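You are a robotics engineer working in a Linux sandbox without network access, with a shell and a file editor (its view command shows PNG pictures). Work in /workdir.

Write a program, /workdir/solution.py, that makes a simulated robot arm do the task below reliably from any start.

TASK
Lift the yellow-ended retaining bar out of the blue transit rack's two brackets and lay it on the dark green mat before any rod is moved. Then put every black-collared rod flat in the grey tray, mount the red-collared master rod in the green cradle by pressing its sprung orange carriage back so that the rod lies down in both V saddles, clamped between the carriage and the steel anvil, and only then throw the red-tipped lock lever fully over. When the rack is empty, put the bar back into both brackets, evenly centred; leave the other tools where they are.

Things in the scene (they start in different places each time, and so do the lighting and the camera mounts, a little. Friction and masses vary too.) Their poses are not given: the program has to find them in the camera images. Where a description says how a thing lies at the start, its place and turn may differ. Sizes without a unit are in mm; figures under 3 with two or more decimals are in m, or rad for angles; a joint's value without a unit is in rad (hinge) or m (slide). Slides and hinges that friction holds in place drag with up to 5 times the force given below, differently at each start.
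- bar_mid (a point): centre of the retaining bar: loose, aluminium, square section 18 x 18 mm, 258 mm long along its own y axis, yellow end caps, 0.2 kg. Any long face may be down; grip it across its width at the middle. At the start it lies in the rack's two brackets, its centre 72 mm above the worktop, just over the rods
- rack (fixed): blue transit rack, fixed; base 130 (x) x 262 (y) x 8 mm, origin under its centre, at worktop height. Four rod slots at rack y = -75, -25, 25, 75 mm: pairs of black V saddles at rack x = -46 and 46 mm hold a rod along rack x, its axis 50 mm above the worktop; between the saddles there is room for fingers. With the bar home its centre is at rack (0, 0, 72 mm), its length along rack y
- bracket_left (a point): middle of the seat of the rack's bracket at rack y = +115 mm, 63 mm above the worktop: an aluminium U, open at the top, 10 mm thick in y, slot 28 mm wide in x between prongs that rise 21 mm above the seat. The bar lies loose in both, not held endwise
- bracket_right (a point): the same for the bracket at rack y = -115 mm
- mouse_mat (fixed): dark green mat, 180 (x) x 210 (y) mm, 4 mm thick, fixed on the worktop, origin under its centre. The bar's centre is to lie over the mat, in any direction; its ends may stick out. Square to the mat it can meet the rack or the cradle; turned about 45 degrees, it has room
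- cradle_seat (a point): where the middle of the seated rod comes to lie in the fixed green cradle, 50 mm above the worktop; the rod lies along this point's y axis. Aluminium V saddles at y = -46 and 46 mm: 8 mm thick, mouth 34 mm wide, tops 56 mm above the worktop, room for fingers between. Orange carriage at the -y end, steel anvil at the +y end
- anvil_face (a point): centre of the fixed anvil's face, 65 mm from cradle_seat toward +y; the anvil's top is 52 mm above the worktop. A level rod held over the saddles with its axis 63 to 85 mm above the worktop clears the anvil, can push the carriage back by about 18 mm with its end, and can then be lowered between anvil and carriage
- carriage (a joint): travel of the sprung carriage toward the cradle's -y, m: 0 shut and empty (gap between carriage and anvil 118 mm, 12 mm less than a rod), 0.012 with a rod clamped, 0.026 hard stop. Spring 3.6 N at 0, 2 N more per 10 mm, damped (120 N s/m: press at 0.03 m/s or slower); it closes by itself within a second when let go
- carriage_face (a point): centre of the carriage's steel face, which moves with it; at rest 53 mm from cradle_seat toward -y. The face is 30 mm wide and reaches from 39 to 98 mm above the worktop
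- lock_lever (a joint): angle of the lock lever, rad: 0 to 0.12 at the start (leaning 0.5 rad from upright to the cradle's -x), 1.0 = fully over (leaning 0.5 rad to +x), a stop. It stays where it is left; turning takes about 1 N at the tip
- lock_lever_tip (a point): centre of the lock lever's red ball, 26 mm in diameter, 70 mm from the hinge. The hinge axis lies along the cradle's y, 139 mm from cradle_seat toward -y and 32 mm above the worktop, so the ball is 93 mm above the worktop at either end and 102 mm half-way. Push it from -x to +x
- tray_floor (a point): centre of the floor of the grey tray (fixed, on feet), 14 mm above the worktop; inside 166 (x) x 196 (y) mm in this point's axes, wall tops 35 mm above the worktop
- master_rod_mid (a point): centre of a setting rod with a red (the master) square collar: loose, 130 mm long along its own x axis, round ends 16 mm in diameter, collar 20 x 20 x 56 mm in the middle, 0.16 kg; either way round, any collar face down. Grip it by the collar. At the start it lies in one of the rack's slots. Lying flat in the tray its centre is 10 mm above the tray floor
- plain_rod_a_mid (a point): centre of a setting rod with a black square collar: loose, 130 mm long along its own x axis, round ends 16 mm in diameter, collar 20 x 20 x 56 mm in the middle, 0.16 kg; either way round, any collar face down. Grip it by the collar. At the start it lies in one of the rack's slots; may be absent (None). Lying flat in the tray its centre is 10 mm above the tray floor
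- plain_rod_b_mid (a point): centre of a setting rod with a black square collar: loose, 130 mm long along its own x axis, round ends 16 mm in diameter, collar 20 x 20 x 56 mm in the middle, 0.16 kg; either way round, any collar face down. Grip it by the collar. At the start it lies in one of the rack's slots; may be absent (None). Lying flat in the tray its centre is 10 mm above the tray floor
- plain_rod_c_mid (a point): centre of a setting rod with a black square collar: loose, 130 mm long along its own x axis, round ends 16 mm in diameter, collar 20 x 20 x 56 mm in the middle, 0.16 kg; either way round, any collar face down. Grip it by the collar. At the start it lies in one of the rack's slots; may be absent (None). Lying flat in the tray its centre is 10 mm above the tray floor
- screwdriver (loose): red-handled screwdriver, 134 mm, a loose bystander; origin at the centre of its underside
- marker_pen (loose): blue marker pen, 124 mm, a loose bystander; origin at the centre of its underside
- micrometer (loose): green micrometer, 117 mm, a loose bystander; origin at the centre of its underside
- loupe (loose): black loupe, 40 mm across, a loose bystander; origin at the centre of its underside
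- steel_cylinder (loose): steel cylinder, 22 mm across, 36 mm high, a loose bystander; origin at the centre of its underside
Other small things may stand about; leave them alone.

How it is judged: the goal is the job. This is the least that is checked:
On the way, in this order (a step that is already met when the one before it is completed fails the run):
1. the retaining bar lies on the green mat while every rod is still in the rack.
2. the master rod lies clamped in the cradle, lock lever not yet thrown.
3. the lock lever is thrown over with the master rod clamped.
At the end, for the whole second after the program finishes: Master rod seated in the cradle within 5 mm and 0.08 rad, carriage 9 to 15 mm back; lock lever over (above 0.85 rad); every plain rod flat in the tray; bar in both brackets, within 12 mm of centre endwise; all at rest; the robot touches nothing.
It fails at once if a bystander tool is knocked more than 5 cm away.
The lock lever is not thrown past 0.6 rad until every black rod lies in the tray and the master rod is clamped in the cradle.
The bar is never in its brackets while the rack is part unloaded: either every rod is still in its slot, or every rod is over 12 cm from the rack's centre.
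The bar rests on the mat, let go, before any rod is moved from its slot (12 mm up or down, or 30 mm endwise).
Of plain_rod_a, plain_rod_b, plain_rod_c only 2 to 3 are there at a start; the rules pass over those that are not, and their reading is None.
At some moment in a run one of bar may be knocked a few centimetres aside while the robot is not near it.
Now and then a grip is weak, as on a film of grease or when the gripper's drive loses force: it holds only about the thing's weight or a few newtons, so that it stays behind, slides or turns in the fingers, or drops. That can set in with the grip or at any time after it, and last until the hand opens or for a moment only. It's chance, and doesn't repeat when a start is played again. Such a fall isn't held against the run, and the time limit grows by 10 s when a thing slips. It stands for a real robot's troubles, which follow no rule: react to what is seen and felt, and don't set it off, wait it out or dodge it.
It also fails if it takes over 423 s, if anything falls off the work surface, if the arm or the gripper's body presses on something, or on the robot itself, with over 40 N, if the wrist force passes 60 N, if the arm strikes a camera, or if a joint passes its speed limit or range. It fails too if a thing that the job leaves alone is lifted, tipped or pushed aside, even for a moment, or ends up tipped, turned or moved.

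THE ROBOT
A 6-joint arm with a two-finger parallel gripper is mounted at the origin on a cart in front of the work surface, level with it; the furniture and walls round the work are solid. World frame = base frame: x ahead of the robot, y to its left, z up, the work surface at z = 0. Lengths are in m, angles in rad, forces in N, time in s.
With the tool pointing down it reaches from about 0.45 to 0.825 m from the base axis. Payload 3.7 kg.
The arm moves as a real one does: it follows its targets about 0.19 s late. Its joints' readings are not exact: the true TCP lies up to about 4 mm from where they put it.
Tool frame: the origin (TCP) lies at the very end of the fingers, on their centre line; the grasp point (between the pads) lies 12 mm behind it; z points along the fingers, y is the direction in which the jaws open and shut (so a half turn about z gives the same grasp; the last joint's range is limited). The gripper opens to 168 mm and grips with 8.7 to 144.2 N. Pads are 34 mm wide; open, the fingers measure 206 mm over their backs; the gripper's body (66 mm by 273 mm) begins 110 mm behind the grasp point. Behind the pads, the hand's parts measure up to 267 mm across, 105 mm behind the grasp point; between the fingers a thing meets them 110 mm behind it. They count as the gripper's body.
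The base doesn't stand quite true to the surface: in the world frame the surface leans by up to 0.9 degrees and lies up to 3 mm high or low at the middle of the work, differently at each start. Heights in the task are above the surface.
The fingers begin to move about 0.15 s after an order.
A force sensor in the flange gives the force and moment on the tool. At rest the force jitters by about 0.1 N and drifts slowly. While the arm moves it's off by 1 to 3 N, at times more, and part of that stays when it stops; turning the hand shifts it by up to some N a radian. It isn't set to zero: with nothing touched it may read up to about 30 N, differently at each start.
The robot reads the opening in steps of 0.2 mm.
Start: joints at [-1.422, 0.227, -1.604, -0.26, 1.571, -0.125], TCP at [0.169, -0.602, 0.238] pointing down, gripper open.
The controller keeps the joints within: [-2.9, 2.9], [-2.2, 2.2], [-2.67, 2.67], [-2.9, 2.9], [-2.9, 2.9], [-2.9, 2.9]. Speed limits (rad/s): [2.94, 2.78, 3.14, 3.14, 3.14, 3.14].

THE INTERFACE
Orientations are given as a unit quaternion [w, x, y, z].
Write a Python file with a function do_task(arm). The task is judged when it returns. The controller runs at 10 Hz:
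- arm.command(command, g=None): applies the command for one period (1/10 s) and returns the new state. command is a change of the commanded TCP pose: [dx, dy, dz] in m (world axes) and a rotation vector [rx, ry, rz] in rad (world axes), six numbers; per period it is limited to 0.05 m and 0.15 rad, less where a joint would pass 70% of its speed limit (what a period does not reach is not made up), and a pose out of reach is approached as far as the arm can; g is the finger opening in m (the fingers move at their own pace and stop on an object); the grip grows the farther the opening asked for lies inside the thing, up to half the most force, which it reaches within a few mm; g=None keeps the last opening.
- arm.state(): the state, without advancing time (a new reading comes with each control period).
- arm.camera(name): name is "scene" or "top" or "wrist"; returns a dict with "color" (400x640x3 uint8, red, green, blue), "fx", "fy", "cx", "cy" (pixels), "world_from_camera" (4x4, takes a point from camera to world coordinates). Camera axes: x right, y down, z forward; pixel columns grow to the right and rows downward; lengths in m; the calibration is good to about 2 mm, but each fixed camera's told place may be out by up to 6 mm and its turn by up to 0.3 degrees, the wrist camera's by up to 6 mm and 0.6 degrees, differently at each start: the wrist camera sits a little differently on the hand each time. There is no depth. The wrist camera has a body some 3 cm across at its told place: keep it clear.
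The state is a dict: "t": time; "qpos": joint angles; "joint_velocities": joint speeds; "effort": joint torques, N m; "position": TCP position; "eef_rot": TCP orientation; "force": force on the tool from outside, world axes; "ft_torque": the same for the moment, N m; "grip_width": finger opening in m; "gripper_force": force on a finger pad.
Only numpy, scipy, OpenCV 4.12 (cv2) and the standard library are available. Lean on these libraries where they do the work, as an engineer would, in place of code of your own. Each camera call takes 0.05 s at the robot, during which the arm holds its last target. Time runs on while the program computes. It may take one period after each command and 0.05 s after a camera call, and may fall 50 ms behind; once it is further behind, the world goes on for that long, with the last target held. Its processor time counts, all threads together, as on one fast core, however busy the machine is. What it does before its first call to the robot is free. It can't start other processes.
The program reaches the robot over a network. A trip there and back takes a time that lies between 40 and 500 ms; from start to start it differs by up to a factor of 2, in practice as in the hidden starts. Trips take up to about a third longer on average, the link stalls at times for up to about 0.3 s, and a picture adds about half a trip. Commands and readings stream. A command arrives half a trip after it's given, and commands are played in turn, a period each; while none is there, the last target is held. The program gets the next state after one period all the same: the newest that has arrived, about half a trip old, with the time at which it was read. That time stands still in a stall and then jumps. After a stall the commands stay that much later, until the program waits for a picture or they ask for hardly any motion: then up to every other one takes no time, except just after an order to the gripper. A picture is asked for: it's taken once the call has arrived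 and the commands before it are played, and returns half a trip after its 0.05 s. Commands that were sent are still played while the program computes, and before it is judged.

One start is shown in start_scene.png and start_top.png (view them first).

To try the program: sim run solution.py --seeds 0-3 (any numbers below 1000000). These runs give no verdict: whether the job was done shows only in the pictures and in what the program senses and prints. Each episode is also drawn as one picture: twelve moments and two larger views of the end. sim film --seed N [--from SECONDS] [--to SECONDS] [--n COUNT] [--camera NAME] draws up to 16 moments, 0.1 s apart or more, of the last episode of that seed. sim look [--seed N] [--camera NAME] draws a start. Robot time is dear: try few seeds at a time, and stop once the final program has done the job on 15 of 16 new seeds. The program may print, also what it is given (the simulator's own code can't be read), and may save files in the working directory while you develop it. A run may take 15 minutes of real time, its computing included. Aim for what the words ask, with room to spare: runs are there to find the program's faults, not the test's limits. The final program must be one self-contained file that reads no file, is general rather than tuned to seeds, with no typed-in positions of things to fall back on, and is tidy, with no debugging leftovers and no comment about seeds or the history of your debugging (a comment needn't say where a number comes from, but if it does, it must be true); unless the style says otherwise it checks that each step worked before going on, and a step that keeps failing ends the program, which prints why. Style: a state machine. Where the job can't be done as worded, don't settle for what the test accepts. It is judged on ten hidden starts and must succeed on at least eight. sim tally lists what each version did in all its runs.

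View /workdir/start_scene.png

View /workdir/start_top.png

```bash
cd /workdir; ls -la; sim --help; sim run --help; sim film --help; sim look --help; nproc; python3 -V
```

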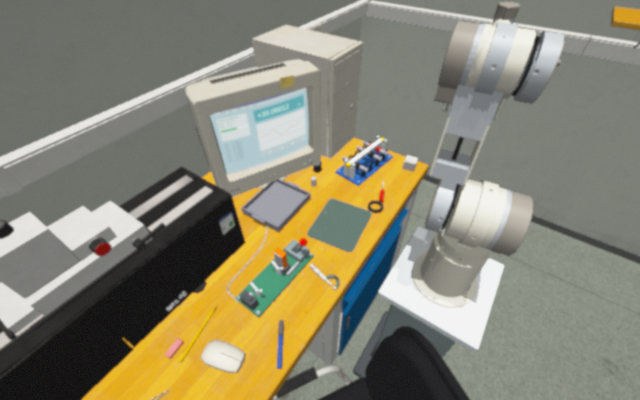

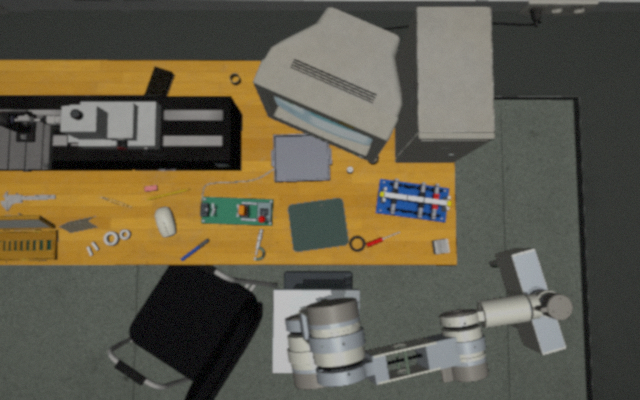

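```text
total 756
drwxr-xr-x  3 agent agent   4096 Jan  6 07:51 .
drwxr-xr-x 23 root  root    4096 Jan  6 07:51 ..
drwxr-xr-x  2 agent agent   4096 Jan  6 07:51 pics
-rw-r--r--  1 agent agent 362164 Jan  1  1970 start_scene.png
-rw-r--r--  1 agent agent 395055 Jan  1  1970 start_top.png
usage: sim [-h] {run,look,film,tally} ...

positional arguments:
  {run,look,film,tally}

options:
  -h, --help            show this help message and exit
usage: sim run [-h] [--seeds SEEDS] [--film] program

positional arguments:
  program

options:
  -h, --help     show this help message and exit
  --seeds SEEDS
  --film
usage: sim film [-h] [--seed SEED] [--from START] [--to STOP] [--n N]
                [--camera CAMERA]

options:
  -h, --help       show this help message and exit
  --seed SEED
  --from START
  --to STOP
  --n N
  --camera CAMERA
usage: sim look [-h] [--seed SEED] [--camera CAMERA]

options:
  -h, --help       show this help message and exit
  --seed SEED
  --camera CAMERA
4
Python 3.13.15
```

```bash
cd /workdir; for s in 1 2 3 4 5 6; do sim look --seed $s --camera top; done; sim look --seed 1 --camera wrist; ls pics; python3 -c "import cv2,scipy,numpy;print(cv2.__version__,scipy.__version__,numpy.__version__)"; python3 -c "import matplotlib"
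```

```text
picture: /workdir/pics/look_1.png
picture: /workdir/pics/look_2.png
picture: /workdir/pics/look_3.png
picture: /workdir/pics/look_4.png
picture: /workdir/pics/look_5.png
picture: /workdir/pics/look_6.png
picture: /workdir/pics/look_7.png
look_1.png
look_2.png
look_3.png
look_4.png
look_5.png
look_6.png
look_7.png
4.12.0 1.16.1 2.3.5
Traceback (most recent call last):
  File "<string>", line 1, in <module>
    import matplotlib
ModuleNotFoundError: No module named 'matplotlib'
```

```bash
cd /workdir; python3 -c "
import cv2,numpy as np
ims=[cv2.imread(f'pics/look_{i}.png') for i in range(1,7)]
print(ims[0].shape)
c=[cv2.resize(i[90:290,150:500],None,fx=2.4,fy=2.4,interpolation=cv2.INTER_CUBIC) for i in ims]
cv2.imwrite('m.png',np.vstack([np.hstack(c[k:k+2]) for k in (0,2,4)]))"
```

View /workdir/m.png

View /workdir/pics/look_7.png

```text
(400, 640, 3)
```

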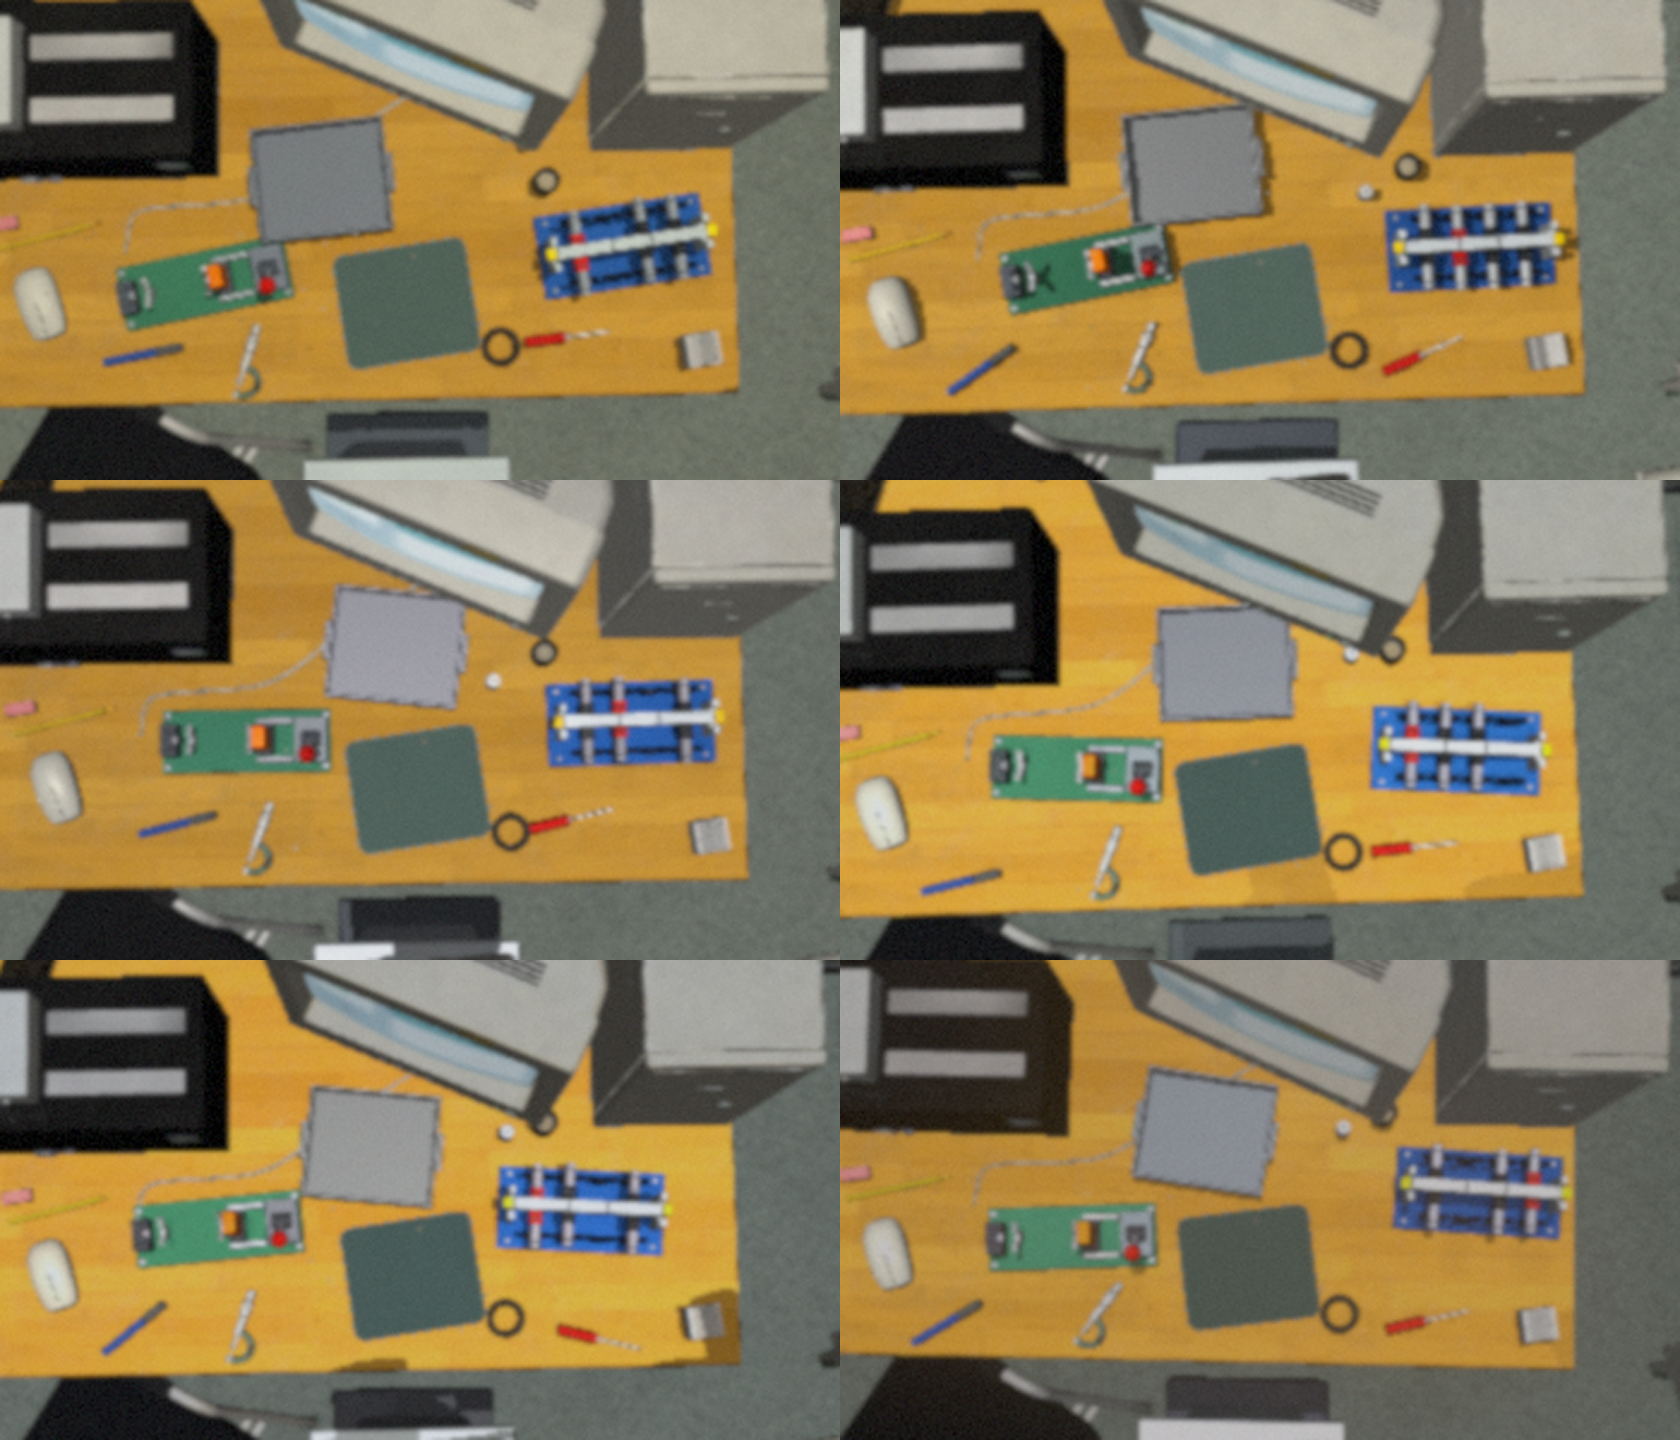

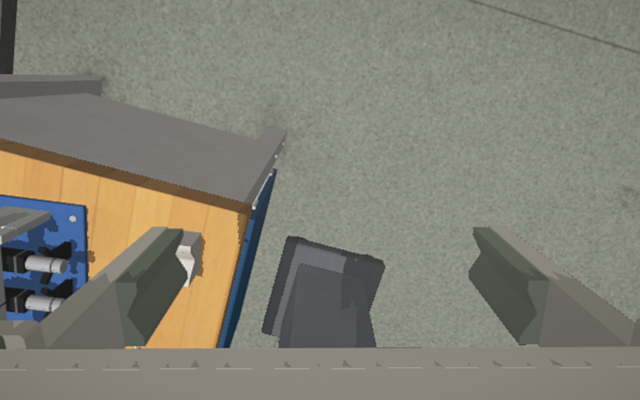

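```bash
cd /workdir; mkdir -p d; cat > p0.py <<'E'
import numpy as np, pickle
from scipy.spatial.transform import Rotation as R
def do_task(arm):
    np.set_printoptions(precision=4,suppress=True)
    s=arm.state(); print(s)
    out={'s':s}
    for n in ('top','scene','wrist'):
        c=arm.camera(n); out[n]=c
        print(n,{k:v for k,v in c.items() if k!='color'}, arm.state()['t'])
    q=s['eef_rot']; T=np.eye(4); T[:3,:3]=R.from_quat(q,scalar_first=True).as_matrix(); T[:3,3]=s['position']
    print(T); print(np.linalg.inv(T)@out['wrist']['world_from_camera'])
    pickle.dump(out,open('d/p0.pkl','wb'))
E
sim run p0.py --seeds 0
```

```text
seed 0: ran (2.61 s)
  peaks (forces smoothed over 0.04 s; joint_speed as a share of its limit): {'wrist_N': 0.03, 'joint_speed': 0.0}
  printed:
    {'t': 0.0, 'qpos': array([-1.4221,  0.2272, -1.605 , -0.2595,  1.5708, -0.1251]), 'joint_velocities': array([ 0.0005, -0.0003, -0.001 , -0.0002, -0.0008, -0.0002]), 'effort': array([ -0.1138, -44.2775,  33.7107,  -8.8312,  -0.019 ,   0.0105]), 'position': array([ 0.1689, -0.6012,  0.2376]), 'eef_rot': array([-0.0006,  0.797 , -0.604 , -0.0007]), 'force': array([  6.5871,  12.1422, -20.3052]), 'ft_torque': array([ 0.4165, -0.0321,  0.1171]), 'gripper_force': 0.0, 'grip_width': 0.168004}
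    top {'fx': 482.4558580182212, 'fy': 482.4558580182212, 'cx': 323.2956155808851, 'cy': 198.47592155561293, 'world_from_camera': array([[ 0.0027, -0.9969,  0.0781,  0.3436],
           [-1.    , -0.0021,  0.0072, -0.0103],
           [-0.007 , -0.0781, -0.9969,  1.807 ],
           [ 0.    ,  0.    ,  0.    ,  1.    ]])} 0.2667
    scene {'fx': 307.7334907414192, 'fy': 307.7334907414192, 'cx': 320.35535859527164, 'cy': 197.6385812062995, 'world_from_camera': array([[-0.8573, -0.3521,  0.3756,  0.0346],
           [-0.5144,  0.617 , -0.5956,  0.6226],
           [-0.0221, -0.7038, -0.7101,  0.8598],
           [ 0.    ,  0.    ,  0.    ,  1.    ]])} 0.7167
    wrist {'fx': 404.02609119839485, 'fy': 404.02609119839485, 'cx': 316.91958752679136, 'cy': 194.80615586221475, 'world_from_camera': array([[-0.9628, -0.2591, -0.0764,  0.2052],
           [-0.2702,  0.9224,  0.2762, -0.6927],
           [-0.0011,  0.2866, -0.9581,  0.4567],
           [ 0.    ,  0.    ,  0.    ,  1.    ]])} 1.1417
    [[ 0.2704 -0.9627 -0.0003  0.1689]
     [-0.9627 -0.2704  0.0018 -0.6012]
     [-0.0018 -0.0002 -1.      0.2376]
     [ 0.      0.      0.      1.    ]]
    [[-0.0002 -0.9586 -0.2848  0.0975]
     [ 1.      0.     -0.0009 -0.0103]
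     [ 0.0009 -0.2848  0.9586 -0.2193]
     [ 0.      0.      0.      1.    ]]
1 run
```

```bash
cd /workdir; cat > u.py <<'E'
import numpy as np, cv2, pickle
np.set_printoptions(precision=4,suppress=True,linewidth=160)
def ray(c,uv):
    T=c['world_from_camera']; d=T[:3,:3]@np.array([(uv[0]-c['cx'])/c['fx'],(uv[1]-c['cy'])/c['fy'],1]); return T[:3,3],d/np.linalg.norm(d)
def onz(c,uv,z):
    o,d=ray(c,uv); return o+d*(z-o[2])/d[2]
def tri(*obs):
    A=np.zeros((3,3));b=np.zeros(3)
    for c,uv in obs:
        o,d=ray(c,uv);P=np.eye(3)-np.outer(d,d);A+=P;b+=P@o
    return np.linalg.solve(A,b)
def proj(c,P):
    T=np.linalg.inv(c['world_from_camera']);p=np.asarray(P)@T[:3,:3].T+T[:3,3]
    return np.stack([c['fx']*p[...,0]/p[...,2]+c['cx'],c['fy']*p[...,1]/p[...,2]+c['cy']],-1)
def bgr(c): return np.ascontiguousarray(c['color'][...,::-1])
E
python3 -c "
from u import *
o=pickle.load(open('d/p0.pkl','rb'))
cv2.imwrite('m.png',np.vstack([cv2.resize(bgr(o[n]),None,fx=2,fy=2,interpolation=cv2.INTER_CUBIC) for n in('top','scene')]))"
```

View /workdir/m.png

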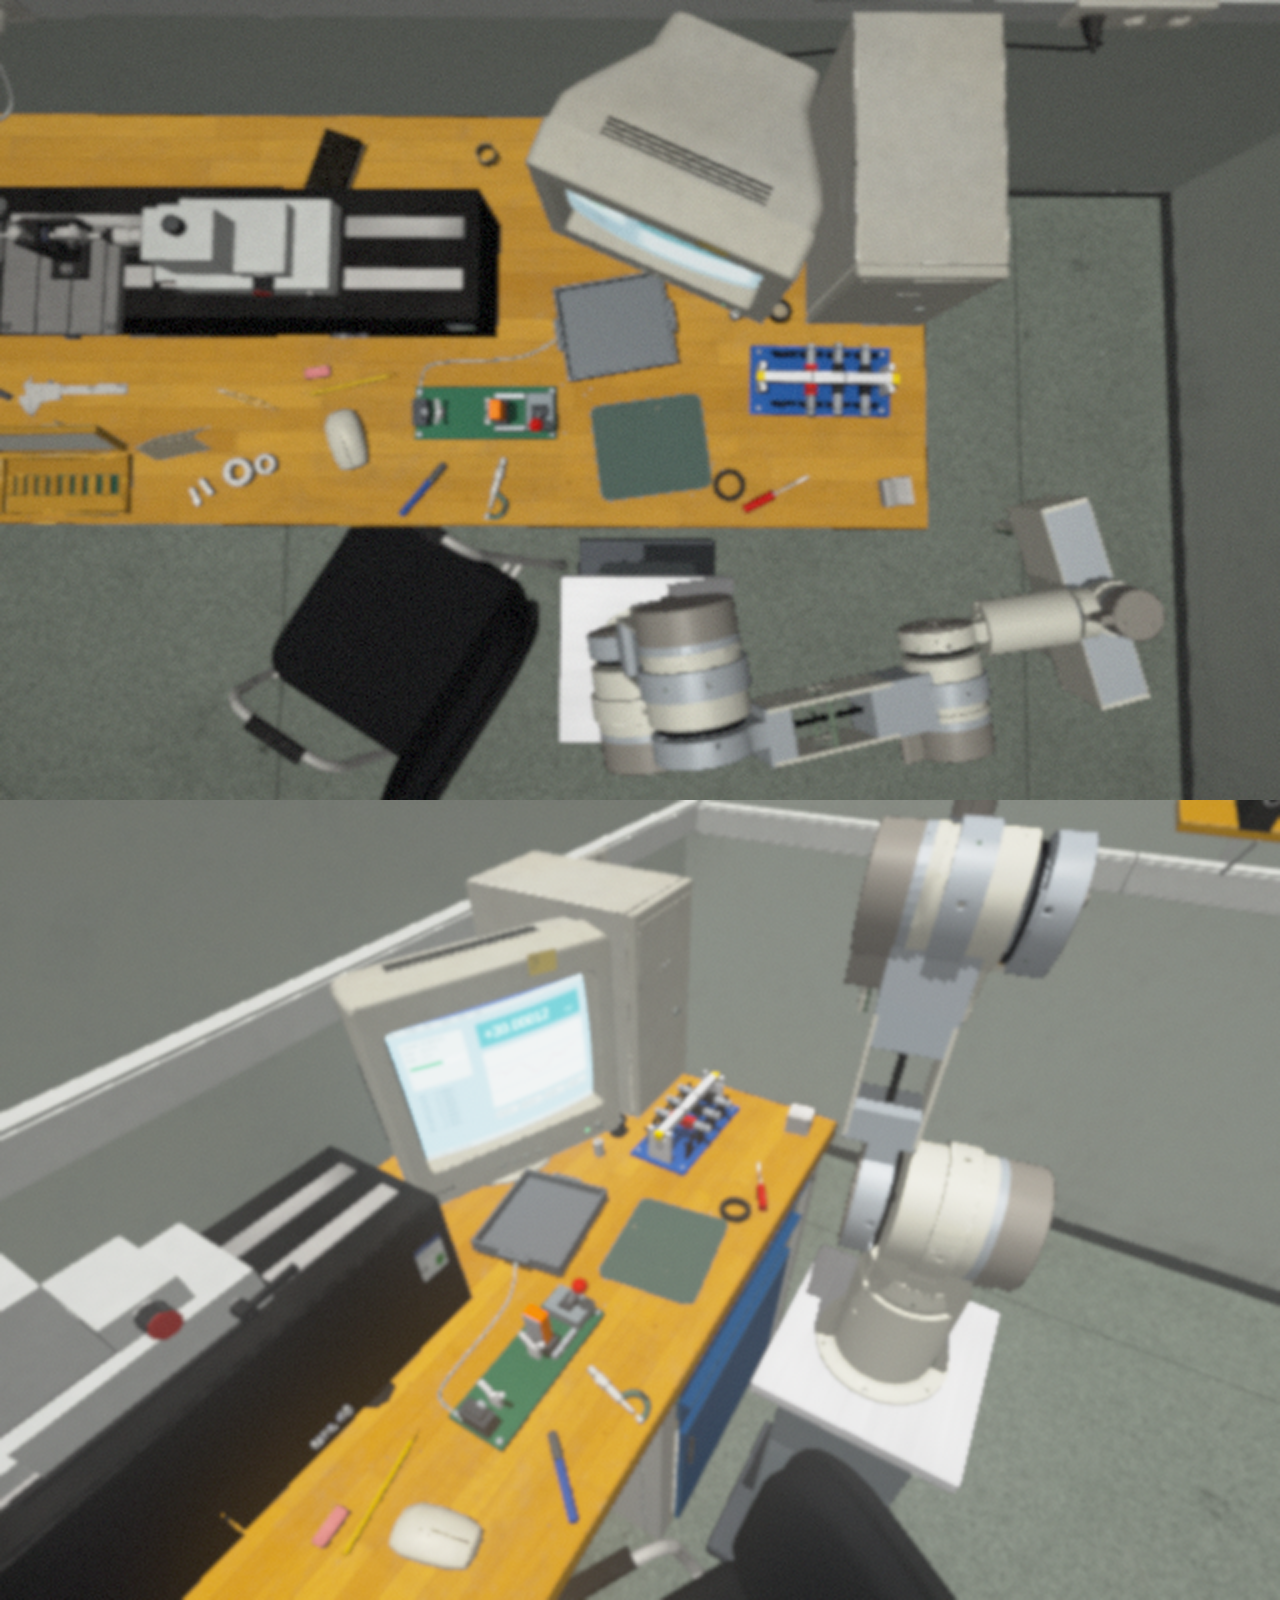

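```bash
cd /workdir; python3 -c "
from u import *
o=pickle.load(open('d/p0.pkl','rb'));t=o['top'];s=o['scene']
def f(n,a,b):
    p=tri((t,np.array(a)/2),(s,(np.array(b)-[0,800])/2));print(n,p,proj(t,p)*2-a)
f('mon top left',(528,160),(333,985))
f('mon top right',(797,277),(607,932))
f('mon bot right',(765,320),(622,1130))
f('mon bot left',(553,232),(425,1205))
f('tower top fl',(857,276),(632,918))
f('tower top fr',(1008,275),(691,880))
f('tower bot fl',(808,322),(640,1113))
f('mach top fr',(478,318),(437,1197))
f('mach top br',(478,190),(332,1147))
f('mach bot fr',(496,335),(470,1297))
f('red knob',(263,292),(165,1325))
f('ball',(536,425),(579,1286))
for n,uv,z in [('rack',(820,380),.008),('mat',(652,447),0),('tray',(616,327),.035),('cradle',(485,412),.01),('edge',(927,527),0),('cyl',(737,314),.02),('loupe',(780,310),.02),('ring',(729,485),0),('sd',(760,500),0),('mic',(497,490),0),('cube',(897,490),0.03)]: print(n,onz(t,np.array(uv)/2,z))
"
```

```text
mon top left [0.7842 0.1711 0.4847] [-3.1699 -2.7415]
mon top right [ 0.6184 -0.2166  0.4474] [1.5787 2.5319]
mon bot right [ 0.6197 -0.2218  0.0256] [2.3814 4.072 ]
mon bot left [0.7814 0.1733 0.0673] [0.825  0.8482]
tower top fl [ 0.6224 -0.3031  0.4397] [1.1592 1.9612]
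tower top fr [ 0.6227 -0.5202  0.438 ] [1.6576 3.1504]
tower bot fl [ 0.6197 -0.3016  0.0172] [1.5782 2.7951]
mach top fr [0.5884 0.2701 0.2704] [1.4942 1.5193]
mach top br [0.7979 0.2727 0.2729] [1.7417 1.4699]
mach bot fr [0.5915 0.2767 0.0442] [2.0098 2.2311]
red knob [0.6155 0.5838 0.3549] [1.6389 0.8349]
ball [0.4244 0.1967 0.0938] [1.0952 1.6367]
rack [ 0.517  -0.3215  0.008 ]
mat [ 0.3912 -0.0075  0.    ]
tray [0.6123 0.0596 0.035 ]
cradle [0.4555 0.3045 0.01  ]
edge [ 0.2442 -0.518   0.    ]
cyl [ 0.6394 -0.1659  0.02  ]
loupe [ 0.6471 -0.2462  0.02  ]
ring [ 0.3208 -0.1512  0.    ]
sd [ 0.2932 -0.2088  0.    ]
mic [0.3103 0.2816 0.    ]
cube [ 0.3129 -0.4562  0.03  ]
```

```bash
cd /workdir; cat > mv.py <<'E'
import numpy as np, pickle, cv2
from scipy.spatial.transform import Rotation as R
def ori(yaw,lean=0,side=0):
    return R.from_euler('x',side,degrees=True)*R.from_euler('y',-lean,degrees=True)*R.from_euler('z',yaw,degrees=True)*R.from_euler('x',np.pi)
class M:
    def __init__(s,arm):
        s.a=arm; st=arm.state(); s.p=np.array(st['position']); s.r=R.from_quat(st['eef_rot'],scalar_first=True); s.log=[]; s.pics=[]
    def step(s,p,r,g=None):
        st=s.a.command(np.r_[p-s.p,(r*s.r.inv()).as_rotvec()],g); s.p=np.array(p); s.r=r; s.log.append((st,s.p,r.as_quat())); return st
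    def go(s,p,r,v=.2,w=.7,g=None):
        p=np.array(p,float); p0,r0=s.p,s.r; rv=(r*r0.inv()).as_rotvec()
        n=int(max(np.linalg.norm(p-p0)/v,np.linalg.norm(rv)/w,.3)*15)+1
        for i in range(1,n+1):
            u=i/n;u=u*u*(3-2*u); s.step(p0+u*(p-p0),R.from_rotvec(rv*u)*r0,g)
    def wait(s,n,g=None):
        for i in range(n): st=s.step(s.p,s.r,g)
        return st
    def pic(s,name,cams=('wrist',)):
        s.wait(7)
        for c in cams:
            d=s.a.camera(c); st=s.wait(1); d['state']=st; d['name']=name; d['cam']=c; s.pics.append(d)
        print(name,round(st['t'],1),np.round((st['position']-s.p)*1000,1),np.round(st['qpos'],2),np.round(st['force'],1))
E
cat mv.py > p1.py; cat >> p1.py <<'E'
def do_task(arm):
    m=M(arm)
    m.pic('start',('top','scene','wrist'))
    m.go([.40,-.36,.26],ori(0)); m.pic('a')
    m.go([.47,-.32,.16],ori(0,15)); m.pic('rack1')
    m.go([.47,-.28,.13],ori(0,15),g=.03); m.pic('rack2',('wrist','scene'))
    m.go([.42,-.32,.16],ori(-90,10),g=.168); m.pic('rack3',('wrist','scene','top'))
    m.go([.45,-.32,.16],ori(-170,10)); m.pic('rack4')
    m.go([.42,-.32,.16],ori(-90,10))
    m.go([.45,-.2,.2],ori(0,0))
    m.go([.46,0,.2],ori(0,0)); m.pic('mat')
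    m.go([.55,.05,.2],ori(0,15)); m.pic('tray',('wrist','scene'))
    m.go([.44,.28,.2],ori(0,10)); m.pic('cr1')
    m.go([.44,.32,.14],ori(0,10)); m.pic('cr2')
    m.go([.41,.32,.15],ori(90,5)); m.pic('cr3',('wrist','scene','top'))
    m.wait(15,g=0.0); m.pic('cr4',('wrist','scene'))
    m.go([.41,.32,.2],ori(0,5),g=.168)
    m.go([.41,.30,.15],ori(-90,5)); m.pic('cr5')
    pickle.dump((m.pics,m.log),open('d/p1.pkl','wb'))
E
sim run p1.py --seeds 0
python3 -c "
from u import *
P,L=pickle.load(open('d/p1.pkl','rb'))
w=[bgr(p) for p in P if p['cam']=='wrist']
for i,p in zip(w,[p for p in P if p['cam']=='wrist']): cv2.putText(i,p['name'],(5,390),0,.6,(0,0,255))
w=w[1:]+[w[0]*0]*3
cv2.imwrite('m.png',np.vstack([np.hstack(w[k:k+3]) for k in (0,3,6,9)]))"
```

View /workdir/m.png

```text
seed 0: ran (56.54 s)
  peaks (forces smoothed over 0.04 s; joint_speed as a share of its limit): {'wrist_N': 1.73, 'joint_speed': 0.3}
  printed:
    start 2.1 [-0.  0. -0.] [-1.42  0.23 -1.6  -0.26  1.57 -0.13] [  6.8  12.  -20.5]
    a 6.2 [ 0.1 -0.5  0.9] [-0.88 -0.05 -1.83 -0.22  1.57 -0.88] [ -3.2   7.3 -21.1]
    rack1 8.5 [ 0.1 -0.5  1. ] [-0.85  0.09 -2.22 -0.92  1.77 -0.83] [ -2.9   7.5 -21.8]
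    rack2 10.8 [ 0.1 -0.5  0.9] [-0.79  0.12 -2.33 -1.07  1.76 -0.77] [ -2.8   6.8 -21.8]
    rack3 16.5 [ 0.1 -0.5  0.9] [-0.88 -0.02 -2.25 -0.78  1.7   0.7 ] [  8.7  11.7 -20.2]
    rack4 20.8 [ 0.1 -0.5  0.9] [-0.83  0.06 -2.18 -0.78  1.7   2.14] [ 13.2   1.4 -19.1]
    mat 30.1 [-0.1 -0.6  0.7] [-0.17 -0.24 -2.19 -0.38  1.57 -0.17] [ -3.1   7.6 -20.7]
    tray 32.7 [ 0.1 -0.5  0.9] [-0.06 -0.04 -2.28 -0.93  1.59 -0.06] [ -2.7   7.4 -22.3]
    cr1 36.0 [ 0.1 -0.5  0.9] [ 0.46 -0.11 -2.23 -0.7   1.49  0.46] [ -3.2   6.9 -21.5]
    cr2 37.8 [ 0.1 -0.5  1. ] [ 0.54  0.1  -2.24 -0.93  1.48  0.53] [ -2.7   6.8 -21.8]
    cr3 43.5 [ 0.1 -0.5  0.9] [ 0.54  0.01 -2.21 -0.73  1.53 -1.03] [  1.3  -4.1 -21.3]
    cr4 46.9 [ 0.1 -0.5  0.9] [ 0.54  0.01 -2.21 -0.73  1.53 -1.03] [  1.3  -4.3 -21. ]
    cr5 55.0 [ 0.1 -0.5  0.9] [ 0.5  -0.02 -2.25 -0.73  1.53  2.07] [  8.5  12.2 -19.2]
seed 0 drawn, picture: /workdir/pics/film_2_0.png
1 run
```

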